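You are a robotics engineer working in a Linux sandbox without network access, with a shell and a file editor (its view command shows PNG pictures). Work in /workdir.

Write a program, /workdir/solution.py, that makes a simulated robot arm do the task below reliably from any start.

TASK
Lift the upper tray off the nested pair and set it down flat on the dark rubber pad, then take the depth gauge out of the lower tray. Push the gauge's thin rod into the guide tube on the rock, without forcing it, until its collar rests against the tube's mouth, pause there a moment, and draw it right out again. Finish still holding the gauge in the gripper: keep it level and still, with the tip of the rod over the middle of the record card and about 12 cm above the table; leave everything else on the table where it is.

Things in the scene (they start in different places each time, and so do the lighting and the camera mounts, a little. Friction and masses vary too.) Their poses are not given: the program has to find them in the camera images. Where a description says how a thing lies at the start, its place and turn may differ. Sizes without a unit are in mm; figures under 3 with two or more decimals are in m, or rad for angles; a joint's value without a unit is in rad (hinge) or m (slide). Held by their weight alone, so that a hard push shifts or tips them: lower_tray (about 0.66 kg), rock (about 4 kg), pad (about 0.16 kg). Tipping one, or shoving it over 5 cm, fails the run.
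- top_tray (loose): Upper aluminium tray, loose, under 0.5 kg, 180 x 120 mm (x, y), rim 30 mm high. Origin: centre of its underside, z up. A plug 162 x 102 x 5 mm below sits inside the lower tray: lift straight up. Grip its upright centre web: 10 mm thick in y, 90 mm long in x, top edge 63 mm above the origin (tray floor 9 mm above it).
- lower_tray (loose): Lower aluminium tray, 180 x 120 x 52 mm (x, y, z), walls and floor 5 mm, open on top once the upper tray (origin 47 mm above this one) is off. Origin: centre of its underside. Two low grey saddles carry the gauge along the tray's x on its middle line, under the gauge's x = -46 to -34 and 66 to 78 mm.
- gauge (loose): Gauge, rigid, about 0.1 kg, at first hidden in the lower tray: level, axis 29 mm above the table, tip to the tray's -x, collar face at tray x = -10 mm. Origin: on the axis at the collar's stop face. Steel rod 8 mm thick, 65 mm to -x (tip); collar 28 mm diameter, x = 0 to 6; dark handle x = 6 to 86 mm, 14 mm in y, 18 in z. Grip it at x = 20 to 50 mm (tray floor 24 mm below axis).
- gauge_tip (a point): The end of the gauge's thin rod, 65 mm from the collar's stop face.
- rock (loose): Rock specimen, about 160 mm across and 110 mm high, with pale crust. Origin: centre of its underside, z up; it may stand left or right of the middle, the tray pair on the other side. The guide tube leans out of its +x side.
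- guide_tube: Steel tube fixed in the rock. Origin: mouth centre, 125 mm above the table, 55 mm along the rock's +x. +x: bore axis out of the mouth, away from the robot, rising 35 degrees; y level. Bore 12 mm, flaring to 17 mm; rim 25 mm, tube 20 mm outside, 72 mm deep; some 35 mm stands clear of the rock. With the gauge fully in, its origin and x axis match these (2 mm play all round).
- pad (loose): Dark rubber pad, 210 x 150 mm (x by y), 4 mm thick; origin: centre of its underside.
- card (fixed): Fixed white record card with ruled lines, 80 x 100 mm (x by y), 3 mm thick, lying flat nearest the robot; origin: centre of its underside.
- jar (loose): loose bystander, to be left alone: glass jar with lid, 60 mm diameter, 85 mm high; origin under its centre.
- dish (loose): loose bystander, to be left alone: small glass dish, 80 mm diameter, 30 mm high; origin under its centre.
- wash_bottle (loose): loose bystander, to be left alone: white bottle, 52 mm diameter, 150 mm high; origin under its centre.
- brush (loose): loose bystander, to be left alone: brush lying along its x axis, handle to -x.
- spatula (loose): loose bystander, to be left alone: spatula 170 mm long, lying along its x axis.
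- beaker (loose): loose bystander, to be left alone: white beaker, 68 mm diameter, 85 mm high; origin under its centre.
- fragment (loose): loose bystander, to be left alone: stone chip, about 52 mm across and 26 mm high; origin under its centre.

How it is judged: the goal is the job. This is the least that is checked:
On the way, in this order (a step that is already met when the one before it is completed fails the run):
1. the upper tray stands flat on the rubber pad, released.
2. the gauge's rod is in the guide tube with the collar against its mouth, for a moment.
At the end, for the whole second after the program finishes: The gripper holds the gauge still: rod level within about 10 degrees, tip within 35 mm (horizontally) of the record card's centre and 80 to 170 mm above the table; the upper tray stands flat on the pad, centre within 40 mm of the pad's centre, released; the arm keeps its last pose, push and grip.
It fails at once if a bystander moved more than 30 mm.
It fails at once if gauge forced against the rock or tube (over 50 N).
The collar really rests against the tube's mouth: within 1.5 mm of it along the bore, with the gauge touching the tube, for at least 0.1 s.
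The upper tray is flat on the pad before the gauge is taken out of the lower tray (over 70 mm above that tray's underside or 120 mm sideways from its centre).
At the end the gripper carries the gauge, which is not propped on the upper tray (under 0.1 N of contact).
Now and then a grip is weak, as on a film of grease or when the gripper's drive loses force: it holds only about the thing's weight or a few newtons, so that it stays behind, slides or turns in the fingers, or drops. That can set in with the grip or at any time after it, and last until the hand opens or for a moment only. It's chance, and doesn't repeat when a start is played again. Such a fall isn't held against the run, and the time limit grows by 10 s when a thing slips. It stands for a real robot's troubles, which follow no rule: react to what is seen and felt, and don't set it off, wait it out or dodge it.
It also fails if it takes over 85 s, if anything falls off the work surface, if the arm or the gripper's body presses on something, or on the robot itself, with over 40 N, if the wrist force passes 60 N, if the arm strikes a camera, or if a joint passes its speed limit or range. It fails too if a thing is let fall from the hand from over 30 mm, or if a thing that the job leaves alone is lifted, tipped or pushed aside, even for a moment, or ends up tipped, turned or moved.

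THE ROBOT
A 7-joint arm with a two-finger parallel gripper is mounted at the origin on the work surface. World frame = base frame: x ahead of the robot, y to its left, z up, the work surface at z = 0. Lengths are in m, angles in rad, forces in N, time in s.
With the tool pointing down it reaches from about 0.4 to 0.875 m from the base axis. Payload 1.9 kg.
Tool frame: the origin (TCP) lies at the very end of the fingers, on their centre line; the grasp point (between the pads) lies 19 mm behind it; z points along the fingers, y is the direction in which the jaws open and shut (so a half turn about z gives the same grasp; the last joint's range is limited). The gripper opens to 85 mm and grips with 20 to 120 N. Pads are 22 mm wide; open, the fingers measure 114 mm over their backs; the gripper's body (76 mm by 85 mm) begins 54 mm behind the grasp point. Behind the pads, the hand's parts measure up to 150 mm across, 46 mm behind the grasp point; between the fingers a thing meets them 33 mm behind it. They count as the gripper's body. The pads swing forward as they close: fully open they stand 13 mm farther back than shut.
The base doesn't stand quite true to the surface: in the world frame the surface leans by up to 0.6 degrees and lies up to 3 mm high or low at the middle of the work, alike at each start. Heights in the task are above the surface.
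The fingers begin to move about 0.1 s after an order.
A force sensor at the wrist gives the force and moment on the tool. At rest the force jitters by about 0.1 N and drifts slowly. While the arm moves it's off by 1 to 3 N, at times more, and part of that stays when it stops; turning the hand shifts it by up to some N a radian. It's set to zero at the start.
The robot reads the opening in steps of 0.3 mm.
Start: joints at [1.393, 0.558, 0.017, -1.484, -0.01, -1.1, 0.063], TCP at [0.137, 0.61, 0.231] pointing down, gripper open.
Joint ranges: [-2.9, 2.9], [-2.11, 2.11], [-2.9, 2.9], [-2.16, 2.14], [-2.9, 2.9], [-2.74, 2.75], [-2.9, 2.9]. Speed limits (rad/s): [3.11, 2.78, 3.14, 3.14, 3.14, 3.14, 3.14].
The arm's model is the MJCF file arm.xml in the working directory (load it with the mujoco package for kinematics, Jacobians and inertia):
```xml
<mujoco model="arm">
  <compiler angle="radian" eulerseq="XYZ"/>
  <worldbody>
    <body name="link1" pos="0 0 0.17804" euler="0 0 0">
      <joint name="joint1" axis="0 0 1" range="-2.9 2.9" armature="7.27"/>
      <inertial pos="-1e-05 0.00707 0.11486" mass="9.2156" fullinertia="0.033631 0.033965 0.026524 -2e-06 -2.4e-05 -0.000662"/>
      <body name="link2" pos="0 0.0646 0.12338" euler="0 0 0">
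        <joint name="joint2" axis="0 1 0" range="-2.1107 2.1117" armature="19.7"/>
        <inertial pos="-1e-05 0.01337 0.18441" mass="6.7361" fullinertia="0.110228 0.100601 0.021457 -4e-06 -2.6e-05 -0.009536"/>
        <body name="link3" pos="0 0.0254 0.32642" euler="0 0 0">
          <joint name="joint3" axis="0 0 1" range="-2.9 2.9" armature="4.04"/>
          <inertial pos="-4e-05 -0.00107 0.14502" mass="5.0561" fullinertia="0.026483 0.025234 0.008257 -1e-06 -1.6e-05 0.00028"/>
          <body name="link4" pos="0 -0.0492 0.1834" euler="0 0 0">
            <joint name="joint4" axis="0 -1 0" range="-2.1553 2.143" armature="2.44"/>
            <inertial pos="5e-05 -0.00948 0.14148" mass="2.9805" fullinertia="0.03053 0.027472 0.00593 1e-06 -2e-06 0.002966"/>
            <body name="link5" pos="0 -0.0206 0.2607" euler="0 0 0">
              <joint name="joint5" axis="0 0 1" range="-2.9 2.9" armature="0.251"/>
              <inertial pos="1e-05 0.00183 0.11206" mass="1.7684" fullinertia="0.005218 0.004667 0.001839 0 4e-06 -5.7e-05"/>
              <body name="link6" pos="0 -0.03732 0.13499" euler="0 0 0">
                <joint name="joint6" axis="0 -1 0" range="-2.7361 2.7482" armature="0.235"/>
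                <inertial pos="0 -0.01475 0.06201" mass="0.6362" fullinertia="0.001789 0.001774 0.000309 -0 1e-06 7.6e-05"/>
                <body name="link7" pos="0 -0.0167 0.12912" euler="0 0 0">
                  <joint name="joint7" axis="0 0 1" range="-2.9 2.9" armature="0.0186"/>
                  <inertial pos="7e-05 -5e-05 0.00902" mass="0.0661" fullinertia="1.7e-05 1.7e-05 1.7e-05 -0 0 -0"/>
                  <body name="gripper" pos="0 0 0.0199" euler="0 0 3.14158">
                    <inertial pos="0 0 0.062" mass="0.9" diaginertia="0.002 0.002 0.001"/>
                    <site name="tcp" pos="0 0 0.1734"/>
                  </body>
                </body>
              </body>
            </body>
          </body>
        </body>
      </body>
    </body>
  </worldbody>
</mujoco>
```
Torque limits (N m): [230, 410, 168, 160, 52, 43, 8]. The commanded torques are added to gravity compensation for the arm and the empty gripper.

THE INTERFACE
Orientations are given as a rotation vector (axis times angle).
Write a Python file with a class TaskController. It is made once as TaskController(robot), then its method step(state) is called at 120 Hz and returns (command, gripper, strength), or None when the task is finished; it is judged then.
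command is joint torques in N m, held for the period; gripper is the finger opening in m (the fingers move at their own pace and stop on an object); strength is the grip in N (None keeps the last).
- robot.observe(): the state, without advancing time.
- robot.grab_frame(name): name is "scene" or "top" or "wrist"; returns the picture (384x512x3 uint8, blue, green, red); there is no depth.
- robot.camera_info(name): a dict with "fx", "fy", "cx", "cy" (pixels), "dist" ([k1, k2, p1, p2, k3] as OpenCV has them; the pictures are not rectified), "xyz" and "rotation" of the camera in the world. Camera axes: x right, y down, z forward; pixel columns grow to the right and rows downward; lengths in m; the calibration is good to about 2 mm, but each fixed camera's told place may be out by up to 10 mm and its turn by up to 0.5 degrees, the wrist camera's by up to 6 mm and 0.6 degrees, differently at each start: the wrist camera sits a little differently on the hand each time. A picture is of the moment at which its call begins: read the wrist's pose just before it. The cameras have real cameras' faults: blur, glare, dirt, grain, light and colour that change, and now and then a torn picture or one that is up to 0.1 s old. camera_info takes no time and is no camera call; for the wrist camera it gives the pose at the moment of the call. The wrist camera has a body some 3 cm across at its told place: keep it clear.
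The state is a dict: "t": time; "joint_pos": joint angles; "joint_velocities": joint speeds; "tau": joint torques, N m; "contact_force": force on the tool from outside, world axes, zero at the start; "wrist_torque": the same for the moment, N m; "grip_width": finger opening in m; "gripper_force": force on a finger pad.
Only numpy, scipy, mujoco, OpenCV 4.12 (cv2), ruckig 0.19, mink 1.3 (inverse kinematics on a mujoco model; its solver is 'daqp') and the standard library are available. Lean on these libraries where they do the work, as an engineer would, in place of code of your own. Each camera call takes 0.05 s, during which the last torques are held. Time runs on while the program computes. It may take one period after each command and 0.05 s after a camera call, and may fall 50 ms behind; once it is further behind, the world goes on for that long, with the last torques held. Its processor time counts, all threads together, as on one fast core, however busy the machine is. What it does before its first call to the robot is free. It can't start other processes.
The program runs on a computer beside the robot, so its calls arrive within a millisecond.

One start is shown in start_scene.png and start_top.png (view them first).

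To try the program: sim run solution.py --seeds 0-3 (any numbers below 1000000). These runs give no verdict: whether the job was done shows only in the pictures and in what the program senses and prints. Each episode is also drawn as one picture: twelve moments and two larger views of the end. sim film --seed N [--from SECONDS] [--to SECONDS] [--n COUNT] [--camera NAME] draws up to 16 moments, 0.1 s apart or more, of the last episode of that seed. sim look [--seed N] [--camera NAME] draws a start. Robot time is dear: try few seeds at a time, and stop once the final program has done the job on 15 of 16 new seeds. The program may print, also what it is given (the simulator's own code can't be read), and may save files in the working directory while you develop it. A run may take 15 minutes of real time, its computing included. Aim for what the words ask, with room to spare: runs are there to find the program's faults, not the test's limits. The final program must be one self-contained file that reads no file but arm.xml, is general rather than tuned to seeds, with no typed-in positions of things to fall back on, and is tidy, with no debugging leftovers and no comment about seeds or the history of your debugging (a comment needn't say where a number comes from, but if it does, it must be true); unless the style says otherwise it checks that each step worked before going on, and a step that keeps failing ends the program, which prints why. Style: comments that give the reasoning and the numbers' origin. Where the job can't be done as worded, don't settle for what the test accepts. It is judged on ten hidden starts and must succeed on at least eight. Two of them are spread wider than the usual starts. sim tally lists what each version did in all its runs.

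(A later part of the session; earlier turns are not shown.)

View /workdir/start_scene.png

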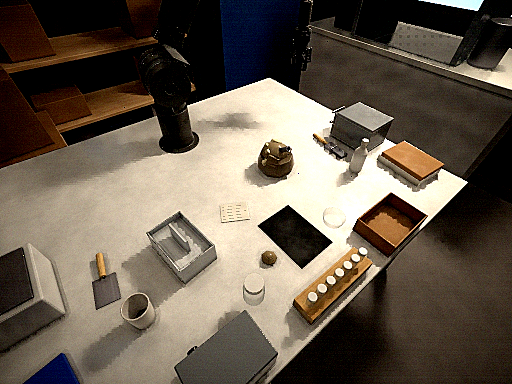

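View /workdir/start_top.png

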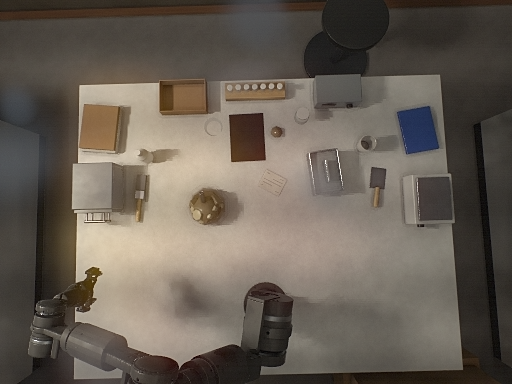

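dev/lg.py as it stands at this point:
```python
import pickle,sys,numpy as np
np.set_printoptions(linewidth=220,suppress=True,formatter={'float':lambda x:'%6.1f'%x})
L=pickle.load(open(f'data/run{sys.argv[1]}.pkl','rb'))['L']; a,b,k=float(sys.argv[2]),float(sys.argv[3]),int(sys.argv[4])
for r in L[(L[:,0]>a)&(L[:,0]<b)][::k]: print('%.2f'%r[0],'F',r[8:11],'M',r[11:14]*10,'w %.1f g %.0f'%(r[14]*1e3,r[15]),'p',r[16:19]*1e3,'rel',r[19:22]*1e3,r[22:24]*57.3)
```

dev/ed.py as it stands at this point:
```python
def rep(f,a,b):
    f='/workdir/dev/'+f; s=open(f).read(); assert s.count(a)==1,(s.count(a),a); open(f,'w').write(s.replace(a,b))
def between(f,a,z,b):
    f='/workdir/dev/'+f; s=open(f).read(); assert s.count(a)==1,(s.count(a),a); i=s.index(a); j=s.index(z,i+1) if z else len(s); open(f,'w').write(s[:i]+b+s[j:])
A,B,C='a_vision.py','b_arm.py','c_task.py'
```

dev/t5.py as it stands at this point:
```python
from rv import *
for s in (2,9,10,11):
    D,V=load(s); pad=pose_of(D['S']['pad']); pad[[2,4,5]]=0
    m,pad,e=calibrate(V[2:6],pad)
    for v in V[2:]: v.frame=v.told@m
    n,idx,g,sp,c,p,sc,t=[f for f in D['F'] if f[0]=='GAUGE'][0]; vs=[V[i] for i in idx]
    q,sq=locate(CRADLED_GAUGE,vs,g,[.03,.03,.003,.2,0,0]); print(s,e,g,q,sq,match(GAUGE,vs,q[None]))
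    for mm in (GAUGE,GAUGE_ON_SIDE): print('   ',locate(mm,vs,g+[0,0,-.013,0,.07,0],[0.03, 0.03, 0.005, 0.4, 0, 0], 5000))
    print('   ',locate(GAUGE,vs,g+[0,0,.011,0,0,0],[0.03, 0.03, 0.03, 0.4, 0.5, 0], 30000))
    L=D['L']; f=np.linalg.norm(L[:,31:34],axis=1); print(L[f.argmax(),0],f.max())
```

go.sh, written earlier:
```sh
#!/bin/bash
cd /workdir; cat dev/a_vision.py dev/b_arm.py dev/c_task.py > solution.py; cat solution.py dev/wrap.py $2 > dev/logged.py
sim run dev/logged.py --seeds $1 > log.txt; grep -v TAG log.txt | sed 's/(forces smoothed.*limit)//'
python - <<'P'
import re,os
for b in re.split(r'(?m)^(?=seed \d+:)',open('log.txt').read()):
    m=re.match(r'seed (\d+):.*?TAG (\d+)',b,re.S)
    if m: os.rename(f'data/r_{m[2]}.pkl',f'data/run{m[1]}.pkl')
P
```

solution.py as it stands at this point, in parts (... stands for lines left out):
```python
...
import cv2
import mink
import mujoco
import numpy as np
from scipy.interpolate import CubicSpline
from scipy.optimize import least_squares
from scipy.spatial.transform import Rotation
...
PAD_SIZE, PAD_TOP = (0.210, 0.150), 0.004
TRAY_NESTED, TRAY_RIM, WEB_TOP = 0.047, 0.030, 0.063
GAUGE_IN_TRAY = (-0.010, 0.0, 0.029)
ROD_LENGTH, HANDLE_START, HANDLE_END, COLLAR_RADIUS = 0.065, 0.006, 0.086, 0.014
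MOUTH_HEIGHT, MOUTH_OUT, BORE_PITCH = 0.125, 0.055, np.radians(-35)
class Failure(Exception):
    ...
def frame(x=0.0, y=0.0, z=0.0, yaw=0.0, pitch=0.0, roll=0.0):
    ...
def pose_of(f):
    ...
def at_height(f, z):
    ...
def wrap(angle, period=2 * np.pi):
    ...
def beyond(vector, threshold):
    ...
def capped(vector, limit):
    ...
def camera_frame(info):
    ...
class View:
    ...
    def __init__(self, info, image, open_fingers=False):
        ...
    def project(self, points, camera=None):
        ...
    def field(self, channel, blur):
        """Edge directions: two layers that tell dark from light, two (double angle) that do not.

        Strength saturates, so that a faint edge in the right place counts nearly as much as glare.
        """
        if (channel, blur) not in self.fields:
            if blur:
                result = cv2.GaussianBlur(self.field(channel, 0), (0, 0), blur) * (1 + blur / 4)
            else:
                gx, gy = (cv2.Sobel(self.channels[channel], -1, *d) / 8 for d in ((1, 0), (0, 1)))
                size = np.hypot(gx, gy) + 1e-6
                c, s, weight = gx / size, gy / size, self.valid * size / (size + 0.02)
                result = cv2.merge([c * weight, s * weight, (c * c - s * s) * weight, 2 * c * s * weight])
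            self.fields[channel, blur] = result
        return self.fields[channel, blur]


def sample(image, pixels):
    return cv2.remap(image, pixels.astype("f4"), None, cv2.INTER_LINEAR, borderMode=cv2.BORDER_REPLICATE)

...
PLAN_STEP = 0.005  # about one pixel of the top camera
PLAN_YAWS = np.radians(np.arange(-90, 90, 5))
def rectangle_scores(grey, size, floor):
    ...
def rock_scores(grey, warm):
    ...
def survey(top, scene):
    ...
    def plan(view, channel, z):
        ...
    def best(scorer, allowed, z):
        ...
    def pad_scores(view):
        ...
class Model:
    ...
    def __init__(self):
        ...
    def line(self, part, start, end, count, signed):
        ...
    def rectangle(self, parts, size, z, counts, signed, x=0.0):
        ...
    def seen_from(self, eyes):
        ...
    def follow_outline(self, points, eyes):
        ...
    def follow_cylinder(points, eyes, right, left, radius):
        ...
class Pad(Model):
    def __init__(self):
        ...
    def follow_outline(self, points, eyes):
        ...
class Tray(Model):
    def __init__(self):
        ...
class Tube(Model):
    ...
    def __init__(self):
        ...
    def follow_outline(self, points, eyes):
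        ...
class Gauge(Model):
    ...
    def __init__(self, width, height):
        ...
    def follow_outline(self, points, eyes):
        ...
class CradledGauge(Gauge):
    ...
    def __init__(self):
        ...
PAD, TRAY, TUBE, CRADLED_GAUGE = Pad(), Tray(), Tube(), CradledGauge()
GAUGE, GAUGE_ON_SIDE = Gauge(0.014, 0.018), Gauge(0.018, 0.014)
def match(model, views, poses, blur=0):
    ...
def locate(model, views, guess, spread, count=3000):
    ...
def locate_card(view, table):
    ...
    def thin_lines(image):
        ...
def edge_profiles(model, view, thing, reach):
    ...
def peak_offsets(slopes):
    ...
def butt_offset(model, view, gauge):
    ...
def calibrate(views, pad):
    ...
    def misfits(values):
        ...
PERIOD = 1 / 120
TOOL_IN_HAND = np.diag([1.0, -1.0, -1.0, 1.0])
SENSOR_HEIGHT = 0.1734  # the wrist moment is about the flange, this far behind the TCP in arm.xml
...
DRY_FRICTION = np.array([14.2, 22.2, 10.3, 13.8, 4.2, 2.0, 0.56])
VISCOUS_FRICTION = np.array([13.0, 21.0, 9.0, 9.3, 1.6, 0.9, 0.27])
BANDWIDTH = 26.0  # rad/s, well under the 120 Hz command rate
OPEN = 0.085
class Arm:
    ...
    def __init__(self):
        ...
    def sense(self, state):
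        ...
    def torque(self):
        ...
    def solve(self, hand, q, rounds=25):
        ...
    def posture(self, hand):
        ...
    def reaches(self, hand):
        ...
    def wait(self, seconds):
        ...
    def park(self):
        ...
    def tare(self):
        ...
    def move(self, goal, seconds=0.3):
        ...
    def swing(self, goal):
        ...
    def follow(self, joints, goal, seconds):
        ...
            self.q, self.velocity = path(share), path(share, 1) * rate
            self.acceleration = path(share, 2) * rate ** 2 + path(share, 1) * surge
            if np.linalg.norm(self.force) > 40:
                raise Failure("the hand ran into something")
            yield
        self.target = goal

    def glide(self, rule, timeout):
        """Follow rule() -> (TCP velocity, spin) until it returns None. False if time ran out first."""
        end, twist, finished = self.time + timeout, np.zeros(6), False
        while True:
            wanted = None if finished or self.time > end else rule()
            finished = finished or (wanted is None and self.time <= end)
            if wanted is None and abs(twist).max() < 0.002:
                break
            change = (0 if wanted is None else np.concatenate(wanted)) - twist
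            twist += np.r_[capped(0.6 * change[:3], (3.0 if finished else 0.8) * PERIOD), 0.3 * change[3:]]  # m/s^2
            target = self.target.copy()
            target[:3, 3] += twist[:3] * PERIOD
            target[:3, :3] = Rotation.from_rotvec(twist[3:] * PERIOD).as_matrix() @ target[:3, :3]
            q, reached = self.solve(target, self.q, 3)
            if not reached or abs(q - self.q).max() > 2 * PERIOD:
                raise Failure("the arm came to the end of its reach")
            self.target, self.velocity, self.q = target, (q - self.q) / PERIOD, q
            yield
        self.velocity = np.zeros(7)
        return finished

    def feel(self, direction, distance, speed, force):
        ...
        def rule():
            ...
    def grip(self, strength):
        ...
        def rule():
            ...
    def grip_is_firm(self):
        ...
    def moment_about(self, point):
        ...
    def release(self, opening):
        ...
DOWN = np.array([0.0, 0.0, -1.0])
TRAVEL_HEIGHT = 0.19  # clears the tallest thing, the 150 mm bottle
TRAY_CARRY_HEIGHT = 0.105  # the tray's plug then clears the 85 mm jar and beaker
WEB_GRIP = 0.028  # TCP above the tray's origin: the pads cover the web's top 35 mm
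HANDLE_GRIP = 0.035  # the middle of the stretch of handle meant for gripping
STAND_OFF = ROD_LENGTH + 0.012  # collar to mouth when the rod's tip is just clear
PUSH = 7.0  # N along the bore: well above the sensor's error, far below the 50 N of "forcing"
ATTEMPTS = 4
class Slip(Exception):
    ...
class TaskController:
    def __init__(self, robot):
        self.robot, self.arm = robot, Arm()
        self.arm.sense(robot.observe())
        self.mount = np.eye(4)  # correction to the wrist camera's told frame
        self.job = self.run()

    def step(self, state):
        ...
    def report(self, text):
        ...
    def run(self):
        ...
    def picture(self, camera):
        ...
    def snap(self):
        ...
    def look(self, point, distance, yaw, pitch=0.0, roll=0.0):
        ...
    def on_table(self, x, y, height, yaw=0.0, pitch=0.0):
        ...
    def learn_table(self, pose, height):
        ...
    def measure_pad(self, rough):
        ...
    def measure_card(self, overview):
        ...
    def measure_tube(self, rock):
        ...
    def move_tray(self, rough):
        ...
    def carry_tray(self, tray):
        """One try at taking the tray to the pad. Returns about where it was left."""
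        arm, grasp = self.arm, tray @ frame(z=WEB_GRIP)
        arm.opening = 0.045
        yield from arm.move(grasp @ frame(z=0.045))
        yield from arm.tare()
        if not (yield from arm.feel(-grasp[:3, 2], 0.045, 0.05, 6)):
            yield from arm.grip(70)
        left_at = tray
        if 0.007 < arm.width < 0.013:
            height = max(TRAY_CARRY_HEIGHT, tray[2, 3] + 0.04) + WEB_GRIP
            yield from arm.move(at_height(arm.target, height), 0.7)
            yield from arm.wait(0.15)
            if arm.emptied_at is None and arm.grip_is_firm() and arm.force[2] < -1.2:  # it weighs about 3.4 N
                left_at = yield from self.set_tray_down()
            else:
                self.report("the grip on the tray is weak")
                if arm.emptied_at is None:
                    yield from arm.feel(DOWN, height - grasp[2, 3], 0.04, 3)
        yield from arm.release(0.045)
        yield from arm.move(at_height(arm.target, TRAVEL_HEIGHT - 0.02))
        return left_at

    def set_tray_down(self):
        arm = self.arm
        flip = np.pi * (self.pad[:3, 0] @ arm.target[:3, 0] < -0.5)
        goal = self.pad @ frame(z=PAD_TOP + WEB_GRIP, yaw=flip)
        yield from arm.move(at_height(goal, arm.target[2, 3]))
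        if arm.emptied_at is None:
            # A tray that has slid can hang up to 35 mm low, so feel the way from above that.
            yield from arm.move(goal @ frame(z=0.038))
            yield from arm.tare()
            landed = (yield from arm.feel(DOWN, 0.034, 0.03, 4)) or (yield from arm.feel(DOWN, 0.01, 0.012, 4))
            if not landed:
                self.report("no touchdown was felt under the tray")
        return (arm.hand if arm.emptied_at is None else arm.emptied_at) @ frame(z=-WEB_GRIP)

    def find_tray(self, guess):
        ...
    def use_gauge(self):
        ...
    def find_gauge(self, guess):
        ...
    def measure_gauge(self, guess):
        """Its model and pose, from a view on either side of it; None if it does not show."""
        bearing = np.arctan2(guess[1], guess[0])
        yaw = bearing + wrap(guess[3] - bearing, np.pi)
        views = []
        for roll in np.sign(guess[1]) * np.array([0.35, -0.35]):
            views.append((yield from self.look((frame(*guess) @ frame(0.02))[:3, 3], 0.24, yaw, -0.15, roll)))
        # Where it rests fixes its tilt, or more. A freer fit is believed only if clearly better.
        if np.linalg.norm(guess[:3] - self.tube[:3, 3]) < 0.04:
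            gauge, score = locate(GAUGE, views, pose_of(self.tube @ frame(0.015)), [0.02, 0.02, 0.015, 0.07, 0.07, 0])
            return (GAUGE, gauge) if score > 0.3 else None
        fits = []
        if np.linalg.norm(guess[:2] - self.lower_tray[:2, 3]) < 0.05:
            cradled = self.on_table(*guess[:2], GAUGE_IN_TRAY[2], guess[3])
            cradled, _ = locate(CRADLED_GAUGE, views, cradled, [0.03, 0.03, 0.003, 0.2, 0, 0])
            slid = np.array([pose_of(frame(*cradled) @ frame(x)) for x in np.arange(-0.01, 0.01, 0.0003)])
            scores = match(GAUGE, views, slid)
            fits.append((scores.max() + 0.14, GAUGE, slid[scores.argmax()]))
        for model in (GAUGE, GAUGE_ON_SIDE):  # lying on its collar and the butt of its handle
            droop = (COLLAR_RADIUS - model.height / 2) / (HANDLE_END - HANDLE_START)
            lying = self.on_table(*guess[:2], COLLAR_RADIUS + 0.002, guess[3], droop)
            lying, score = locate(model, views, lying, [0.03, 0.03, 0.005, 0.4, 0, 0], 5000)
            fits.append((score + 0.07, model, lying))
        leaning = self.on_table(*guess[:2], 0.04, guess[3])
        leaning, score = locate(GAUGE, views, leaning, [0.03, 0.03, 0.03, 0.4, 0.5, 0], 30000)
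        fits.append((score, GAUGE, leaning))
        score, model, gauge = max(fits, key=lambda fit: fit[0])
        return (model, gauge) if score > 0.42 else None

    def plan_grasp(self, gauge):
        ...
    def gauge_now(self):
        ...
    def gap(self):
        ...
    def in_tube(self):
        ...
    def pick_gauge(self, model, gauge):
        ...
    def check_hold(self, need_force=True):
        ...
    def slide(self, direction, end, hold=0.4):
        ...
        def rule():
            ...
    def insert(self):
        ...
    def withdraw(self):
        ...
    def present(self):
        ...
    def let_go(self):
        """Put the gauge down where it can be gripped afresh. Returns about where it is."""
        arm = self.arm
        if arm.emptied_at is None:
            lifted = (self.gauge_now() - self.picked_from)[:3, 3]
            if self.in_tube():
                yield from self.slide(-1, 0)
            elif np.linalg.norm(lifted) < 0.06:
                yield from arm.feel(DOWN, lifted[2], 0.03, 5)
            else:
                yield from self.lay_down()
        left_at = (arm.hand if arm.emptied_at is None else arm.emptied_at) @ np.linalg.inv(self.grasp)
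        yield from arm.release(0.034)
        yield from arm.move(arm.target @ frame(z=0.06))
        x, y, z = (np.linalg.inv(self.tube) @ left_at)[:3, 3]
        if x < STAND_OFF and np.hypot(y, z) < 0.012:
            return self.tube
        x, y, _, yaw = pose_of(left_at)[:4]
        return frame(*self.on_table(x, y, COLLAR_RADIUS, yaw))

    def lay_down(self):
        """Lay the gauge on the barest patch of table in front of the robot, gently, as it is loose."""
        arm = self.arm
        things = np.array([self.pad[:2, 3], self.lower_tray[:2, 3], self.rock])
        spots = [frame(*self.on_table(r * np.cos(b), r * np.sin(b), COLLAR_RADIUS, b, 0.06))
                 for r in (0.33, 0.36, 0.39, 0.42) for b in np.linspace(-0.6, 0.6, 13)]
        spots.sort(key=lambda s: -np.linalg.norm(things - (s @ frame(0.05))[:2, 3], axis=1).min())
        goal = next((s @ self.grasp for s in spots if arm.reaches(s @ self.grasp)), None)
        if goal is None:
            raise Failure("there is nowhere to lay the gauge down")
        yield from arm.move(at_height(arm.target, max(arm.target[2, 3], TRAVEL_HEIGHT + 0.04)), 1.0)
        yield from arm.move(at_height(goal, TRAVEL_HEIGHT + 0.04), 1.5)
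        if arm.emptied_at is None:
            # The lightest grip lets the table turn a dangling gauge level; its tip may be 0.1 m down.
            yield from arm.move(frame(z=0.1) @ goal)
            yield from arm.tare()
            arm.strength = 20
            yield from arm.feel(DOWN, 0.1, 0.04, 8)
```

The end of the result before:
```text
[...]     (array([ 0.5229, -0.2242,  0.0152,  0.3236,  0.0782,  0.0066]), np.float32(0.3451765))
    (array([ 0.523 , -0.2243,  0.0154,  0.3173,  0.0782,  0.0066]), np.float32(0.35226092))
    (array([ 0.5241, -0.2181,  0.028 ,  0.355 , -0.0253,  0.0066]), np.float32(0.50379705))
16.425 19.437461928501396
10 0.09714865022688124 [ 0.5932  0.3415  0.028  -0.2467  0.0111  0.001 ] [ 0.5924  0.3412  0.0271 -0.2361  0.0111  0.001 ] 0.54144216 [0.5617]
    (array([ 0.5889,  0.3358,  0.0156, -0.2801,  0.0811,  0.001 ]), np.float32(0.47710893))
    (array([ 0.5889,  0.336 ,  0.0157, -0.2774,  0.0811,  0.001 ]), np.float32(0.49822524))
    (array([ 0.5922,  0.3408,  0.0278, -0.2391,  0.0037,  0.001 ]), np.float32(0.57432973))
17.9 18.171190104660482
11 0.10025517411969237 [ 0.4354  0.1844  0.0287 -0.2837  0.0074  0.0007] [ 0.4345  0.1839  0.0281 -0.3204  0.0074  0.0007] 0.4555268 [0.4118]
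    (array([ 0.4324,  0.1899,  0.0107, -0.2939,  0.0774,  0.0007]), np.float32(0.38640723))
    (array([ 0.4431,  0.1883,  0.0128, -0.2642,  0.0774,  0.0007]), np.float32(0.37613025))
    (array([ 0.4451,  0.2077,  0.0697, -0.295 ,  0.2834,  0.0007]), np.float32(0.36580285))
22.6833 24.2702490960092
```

```bash
cd /workdir; python dev/lg.py 11 22.4 23 3; cd dev; python - <<'E'
from ed import *
between(A,'''            if blur:
                result = cv2''','''        return self.fields[channel, blur]''','''            gx, gy = (cv2.Sobel(self.channels[channel], -1, *d) / 8 for d in ((1, 0), (0, 1)))
            size = np.hypot(gx, gy) + 1e-6
            c, s, weight = gx / size, gy / size, self.valid * size / (size + 0.02)
            if not blur:  # favour the crest of a blurred edge over its flanks
                rows, columns = np.indices(size.shape, "f4")
                crest = np.max([sample(size, np.dstack([columns + k * c, rows + k * s]))
                                for k in (-3, -1.5, 0, 1.5, 3)], axis=0)
                weight *= size / crest
            result = cv2.merge([c * weight, s * weight, (c * c - s * s) * weight, 2 * c * s * weight])
            self.fields[channel, blur] = cv2.GaussianBlur(result, (0, 0), blur) * (1 + blur / 4) if blur else result
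''')
E
cd ..;cat dev/a_vision.py dev/b_arm.py dev/c_task.py > solution.py; cat >> dev/t5.py <<'E'
    for n,idx,g,sp,c,p,sc,t in D['F'][2:5]: print('  ',n,*locate(getattr(S,n),[V[i] for i in idx],g,sp,c),sc)
sheet([draw(CRADLED_GAUGE,v,q,800) for v in vs],2)
E
python dev/t5.py
```

View /workdir/m.png

```text
22.41 F [   0.6    0.1   -0.3] M [   0.0   -0.4   -0.1] w 9.2 g 68 p [ 553.5  -90.3   35.0] rel [   0.0    0.0    0.0] [   0.0    0.0]
22.43 F [   0.6    0.2   -0.5] M [   0.1   -0.1   -0.0] w 9.2 g 68 p [ 553.3  -90.3   34.6] rel [   0.0    0.0    0.0] [   0.0    0.0]
22.46 F [   0.2    0.1   -0.7] M [   0.1    0.3   -0.0] w 9.2 g 68 p [ 553.2  -90.3   34.2] rel [   0.0    0.0    0.0] [   0.0    0.0]
22.48 F [   0.2    0.2   -0.6] M [   0.2    0.1   -0.1] w 9.2 g 68 p [ 553.2  -90.3   34.0] rel [   0.0    0.0    0.0] [   0.0    0.0]
22.51 F [   0.5    0.2   -0.5] M [   0.3    0.1   -0.1] w 9.2 g 68 p [ 553.2  -90.3   33.6] rel [   0.0    0.0    0.0] [   0.0    0.0]
22.53 F [   0.3    0.2   -0.5] M [   0.2    0.1   -0.1] w 9.2 g 68 p [ 553.3  -90.3   33.4] rel [   0.0    0.0    0.0] [   0.0    0.0]
22.56 F [   0.5    0.2   -0.5] M [   0.2   -0.0   -0.0] w 9.2 g 68 p [ 553.3  -90.3   33.1] rel [   0.0    0.0    0.0] [   0.0    0.0]
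22.58 F [   0.4    0.1   -0.3] M [   0.2   -0.0   -0.0] w 9.2 g 68 p [ 553.3  -90.3   32.8] rel [   0.0    0.0    0.0] [   0.0    0.0]
22.61 F [   0.1    0.1   -0.3] M [   0.1    0.0    0.0] w 9.2 g 68 p [ 553.4  -90.3   32.6] rel [   0.0    0.0    0.0] [   0.0    0.0]
22.63 F [   0.3    0.1    0.3] M [   0.2   -0.1    0.0] w 9.2 g 68 p [ 553.5  -90.3   32.3] rel [   0.0    0.0    0.0] [   0.0    0.0]
22.66 F [  -0.7    2.8    8.9] M [   3.6    2.7   -0.1] w 9.2 g 71 p [ 553.5  -90.2   32.1] rel [   0.0    0.0    0.0] [   0.0    0.0]
22.68 F [  -2.1    5.5   19.5] M [   7.1    5.4   -0.2] w 9.2 g 72 p [ 553.5  -90.2   32.1] rel [   0.0    0.0    0.0] [   0.0    0.0]
22.71 F [  -2.5    6.0   22.9] M [   7.8    6.4   -0.2] w 9.2 g 72 p [ 553.5  -90.2   32.1] rel [   0.0    0.0    0.0] [   0.0    0.0]
22.73 F [  -2.7    6.5   24.1] M [   8.5    6.7   -0.2] w 9.2 g 72 p [ 553.5  -90.2   32.1] rel [   0.0    0.0    0.0] [   0.0    0.0]
22.76 F [  -2.7    6.6   24.6] M [   8.5    6.8   -0.2] w 9.2 g 72 p [ 553.5  -90.2   32.1] rel [   0.0    0.0    0.0] [   0.0    0.0]
22.78 F [  -2.7    6.6   24.8] M [   8.6    6.9   -0.2] w 9.2 g 72 p [ 553.5  -90.2   32.1] rel [   0.0    0.0    0.0] [   0.0    0.0]
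22.81 F [  -0.5    2.7   12.3] M [   3.4    2.5   -0.2] w 11.6 g 0 p [ 553.4  -90.3   31.9] rel [   0.0    0.0    0.0] [   0.0    0.0]
22.83 F [   0.1    0.8    6.9] M [   1.1    0.9   -0.1] w 15.0 g 0 p [ 553.3  -90.3   31.9] rel [   0.0    0.0    0.0] [   0.0    0.0]
22.86 F [   0.3    0.5    5.4] M [   0.7    0.5   -0.1] w 18.7 g 0 p [ 553.2  -90.2   31.9] rel [   0.0    0.0    0.0] [   0.0    0.0]
22.88 F [   0.2    0.1    4.4] M [   0.3    0.3   -0.0] w 22.4 g 0 p [ 553.1  -90.3   31.8] rel [   0.0    0.0    0.0] [   0.0    0.0]
22.91 F [   0.3    0.0    4.4] M [   0.2    0.1   -0.1] w 26.1 g 0 p [ 553.2  -90.3   31.9] rel [   0.0    0.0    0.0] [   0.0    0.0]
22.93 F [   0.3    0.1    4.4] M [   0.3    0.1   -0.1] w 29.8 g 0 p [ 553.1  -90.3   31.8] rel [   0.0    0.0    0.0] [   0.0    0.0]
22.96 F [   0.3    0.0    4.4] M [   0.2    0.2   -0.1] w 33.5 g 0 p [ 553.1  -90.3   31.8] rel [   0.0    0.0    0.0] [   0.0    0.0]
22.98 F [   0.4    0.2    4.5] M [   0.2    0.1   -0.1] w 37.5 g 0 p [ 553.2  -90.3   31.8] rel [   0.0    0.0    0.0] [   0.0    0.0]
2 0.15391972702745593 [ 0.4801  0.2442  0.0275 -0.5606  0.0062 -0.0033] [ 0.4789  0.2446  0.0281 -0.5659  0.0062 -0.0033] 0.45588174 [0.4065]
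    (array([ 0.4741,  0.2415,  0.0169, -0.6138,  0.0762, -0.0033]), np.float32(0.31584957))
    (array([ 0.474 ,  0.2409,  0.0195, -0.5935,  0.0762, -0.0033]), np.float32(0.32841688))
    (array([ 0.4781,  0.244 ,  0.0305, -0.5531,  0.0183, -0.0033]), np.float32(0.4579297))
28.6583 17.717041140032887
   TUBE [ 0.6123 -0.3566  0.1245 -0.346  -0.604  -0.0021] 0.39808264 0.4084336
   TRAY [ 0.488   0.2394  0.0451 -0.5578  0.0063 -0.0031] 0.553393 0.6502595
   TRAY [ 0.4877  0.238   0.0896 -0.56    0.007  -0.0031] 0.21457788 0.2506601
9 0.09986478530724935 [ 0.5222 -0.2199  0.0261  0.3605  0.0082  0.0066] [ 0.5235 -0.2181  0.0281  0.357   0.0082  0.0066] 0.45358655 [0.4072]
    (array([ 0.5224, -0.2239,  0.0159,  0.3145,  0.0782,  0.0066]), np.float32(0.31259406))
    (array([ 0.5226, -0.2241,  0.0152,  0.3099,  0.0782,  0.0066]), np.float32(0.29497966))
    (array([ 0.5233, -0.2183,  0.0273,  0.3564, -0.0283,  0.0066]), np.float32(0.43418851))
16.425 19.437461928501396
   TUBE [ 0.5284  0.3215  0.1244  0.3277 -0.6025  0.0079] 0.51090133 0.53703344
   TRAY [ 0.5324 -0.2152  0.0444  0.3601  0.0083  0.0065] 0.48293564 0.57912815
   TRAY [ 0.705   0.033   0.0055 -0.3484  0.0106 -0.0003] 0.50407994 0.7283083
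10 0.09714865022688124 [ 0.5932  0.3415  0.028  -0.2467  0.0111  0.001 ] [ 0.5922  0.3414  0.0269 -0.2459  0.0111  0.001 ] 0.4394602 [0.4282]
    (array([ 0.5882,  0.3369,  0.0143, -0.2908,  0.0811,  0.001 ]), np.float32(0.39785513))
    (array([ 0.5879,  0.3366,  0.0139, -0.2987,  0.0811,  0.001 ]), np.float32(0.38390085))
    (array([ 0.5915,  0.3406,  0.029 , -0.2309,  0.0181,  0.001 ]), np.float32(0.471781))
17.9 18.171190104660482
   TUBE [ 0.4858 -0.2967  0.1252  0.2516 -0.6016  0.0074] 0.6038741 0.6185671
   TRAY [ 0.6023  0.3391  0.044  -0.2396  0.0111  0.0009] 0.5299523 0.63595915
   TRAY [ 0.7248 -0.0571  0.0032 -0.0917  0.0108  0.0027] 0.54760885 0.7946664
11 0.10025517411969237 [ 0.4354  0.1844  0.0287 -0.2837  0.0074  0.0007] [ 0.4344  0.184   0.0288 -0.3165  0.0074  0.0007] 0.3827487 [0.3343]
    (array([ 0.4322,  0.19  ,  0.0107, -0.292 ,  0.0774,  0.0007]), np.float32(0.32496762))
    (array([ 0.4427,  0.1873,  0.0142, -0.252 ,  0.0774,  0.0007]), np.float32(0.33282408))
    (array([ 0.4449,  0.2075,  0.0697, -0.2892,  0.3019,  0.0007]), np.float32(0.31152076))
22.6833 24.2702490960092
   TUBE [ 0.6018 -0.3626  0.1248 -0.2779 -0.6034  0.0011] 0.41788217 0.43270656
   TRAY [ 0.4448  0.1814  0.0462 -0.2927  0.0074  0.0009] 0.6350603 0.7022517
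   TRAY [ 0.5532 -0.0895  0.0051 -0.0075  0.007   0.0027] 0.5712259 0.746034
```

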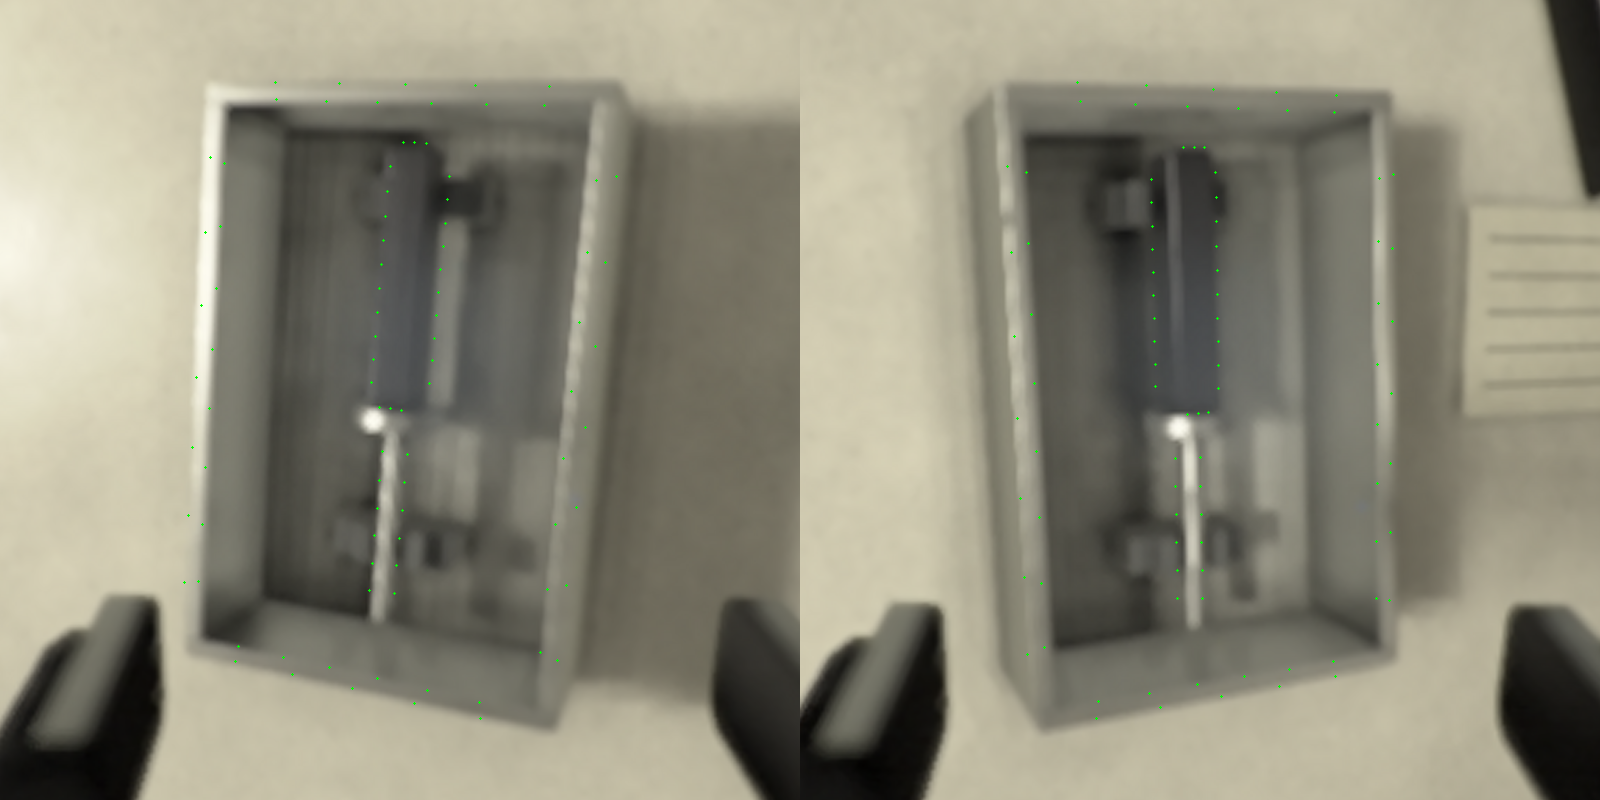

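```bash
cd /workdir/dev; python - <<'E'
from ed import *
between(A,'            if not blur:  # favour','            result = cv2.merge','')
between(B,'    def glide(','    def grip(','''    def glide(self, rule, timeout, brake=True):
        """Follow rule() -> (TCP velocity, spin) until it returns None. False if time ran out first."""
        end, twist, finished = self.time + timeout, np.zeros(6), False
        while True:
            wanted = None if finished or self.time > end else rule()
            finished = finished or (wanted is None and self.time <= end)
            if wanted is None and (not brake or abs(twist).max() < 0.002):
                break
            change = (0 if wanted is None else np.concatenate(wanted)) - twist
            twist += np.r_[capped(0.5 * change[:3], 0.8 * PERIOD), 0.3 * change[3:]]  # at most 0.8 m/s^2
            target = self.target.copy()
            target[:3, 3] += twist[:3] * PERIOD
            target[:3, :3] = Rotation.from_rotvec(twist[3:] * PERIOD).as_matrix() @ target[:3, :3]
            q, reached = self.solve(target, self.q, 3)
            if not reached or abs(q - self.q).max() > 2 * PERIOD:
                raise Failure("the arm came to the end of its reach")
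            self.target, self.velocity, self.q = target, (q - self.q) / PERIOD, q
            if self.force @ twist[:3] < -15 * np.linalg.norm(twist[:3]):  # 15 N against it: no time to brake
                twist[:] = 0
                self.halt()
            yield
        self.velocity = np.zeros(7)
        return finished

    def halt(self):
        """Stop where the arm really is. It is stiff: 0.4 mm of overrun was seen to give 24 N."""
        self.q, self.target = np.array(self.state["joint_pos"]), self.hand
        self.velocity, self.integral = np.zeros((2, 7))

    def feel(self, direction, distance, speed, force):
        """Advance until something pushes back with the given force; False if nothing did."""
        start, touched = self.target[:3, 3], False

        def rule():
            nonlocal touched
            left = distance - (self.target[:3, 3] - start) @ direction
            touched = -self.force @ direction > force
            if not touched and left > 0.0002:
                return direction * min(speed, 0.004 + 7 * left), np.zeros(3)

        yield from self.glide(rule, 1 + distance / speed, brake=False)
        if touched:
            self.halt()
        return touched

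''')
rep(C,'arm.feel(DOWN, 0.034, 0.03, 4)','arm.feel(DOWN, 0.034, 0.022, 4)')
rep(C,'arm.feel(DOWN, height - grasp[2, 3], 0.04, 3)','arm.feel(DOWN, height - grasp[2, 3], 0.025, 3)')
rep(C,'arm.feel(DOWN, lifted[2], 0.03, 5)','arm.feel(DOWN, lifted[2], 0.025, 5)')
rep(C,'''            yield from arm.feel(DOWN, 0.1, 0.04, 8)
''','''            if not (yield from arm.feel(DOWN, 0.08, 0.04, 8)):
                yield from arm.feel(DOWN, 0.021, 0.02, 8)
''')
rep(C,'''            fits.append((scores.max() + 0.14, GAUGE, slid[scores.argmax()]))
''','''            if self.picked_from is None and scores.max() > 0.2:  # not touched yet, so still on its saddles
                return GAUGE, slid[scores.argmax()]
            fits.append((scores.max() + 0.14, GAUGE, slid[scores.argmax()]))
''')
rep(C,'''        self.job = self.run()''','''        self.picked_from = None  # where the gauge lay when it was last gripped
        self.job = self.run()''')
# the fingers reach below a gauge gripped on its saddles, so they set the lay-down height
rep(C,'''        if goal is None:
            raise Failure("there is nowhere to lay the gauge down")
''','''        if goal is None:
            raise Failure("there is nowhere to lay the gauge down")
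        # Fingers that reach below the collar stop 2 mm short of the table; it then settles by 7 mm.
        goal = at_height(goal, max(goal[2, 3], self.on_table(*goal[:2, 3], 0.002 - 0.011 * goal[2, 0])[2]))
''')
E
cd ..; bash dev/go.sh 14-17
```

```text
seed 14: ran (45.08 s, 0.48 s of it while the program computed)
  peaks : {'wrist_N': 9.82, 'joint_speed': 0.69}
  printed:
    card (array([ 0.431 , -0.0245,  0.0008]), 0.6689455509185791)
     23.7 s  tray on the pad, 0 mm off its centre
    b None b None b -6.4  38.5 s  collar on the mouth, +3.3 mm from where the camera put it
    b -6.4 b -5.9 b -6.3  43.8 s  done
seed 15: ran (46.38 s, 0.49 s of it while the program computed)
  peaks : {'wrist_N': 8.74, 'joint_speed': 0.69}
  printed:
    card (array([0.527 , 0.055 , 0.0017]), 0.7195041179656982)
     25.2 s  tray on the pad, 1 mm off its centre
    b None b -4.4 b -4.3  39.7 s  collar on the mouth, +1.9 mm from where the camera put it
    b -4.4 b -4.2 b -4.4  45.1 s  done
seed 16: ran (79.7 s, 1.03 s of it while the program computed)
  peaks : {'wrist_N': 12.24, 'joint_speed': 0.7}
  printed:
    card (array([ 0.527 , -0.029 ,  0.0007]), 0.5848821401596069)
     23.1 s  tray on the pad, 1 mm off its centre
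     30.2 s  the gauge left the fingers: gripping it again
    b None b -9.8  41.9 s  the gauge moved in the fingers: gripping it again
    b -4.1 b -3.7 b -3.7  73.2 s  collar on the mouth, +1.7 mm from where the camera put it
    b -3.6 b -3.4 b -3.6  78.4 s  done
seed 17: ran (45.17 s, 0.42 s of it while the program computed)
  peaks : {'wrist_N': 9.21, 'joint_speed': 0.72}
  printed:
    card (array([0.428 , 0.0205, 0.0021]), 0.7374729514122009)
     24.8 s  tray on the pad, 1 mm off its centre
    b None b -4.5 b -4.0  38.9 s  collar on the mouth, +2.1 mm from where the camera put it
    b -4.5 b -3.9 b -4.0  43.9 s  done
seed 14 drawn, picture: /workdir/pics/film_37_14.png
seed 15 drawn, picture: /workdir/pics/film_37_15.png
seed 16 drawn, picture: /workdir/pics/film_37_16.png
seed 17 drawn, picture: /workdir/pics/film_37_17.png
4 run
```

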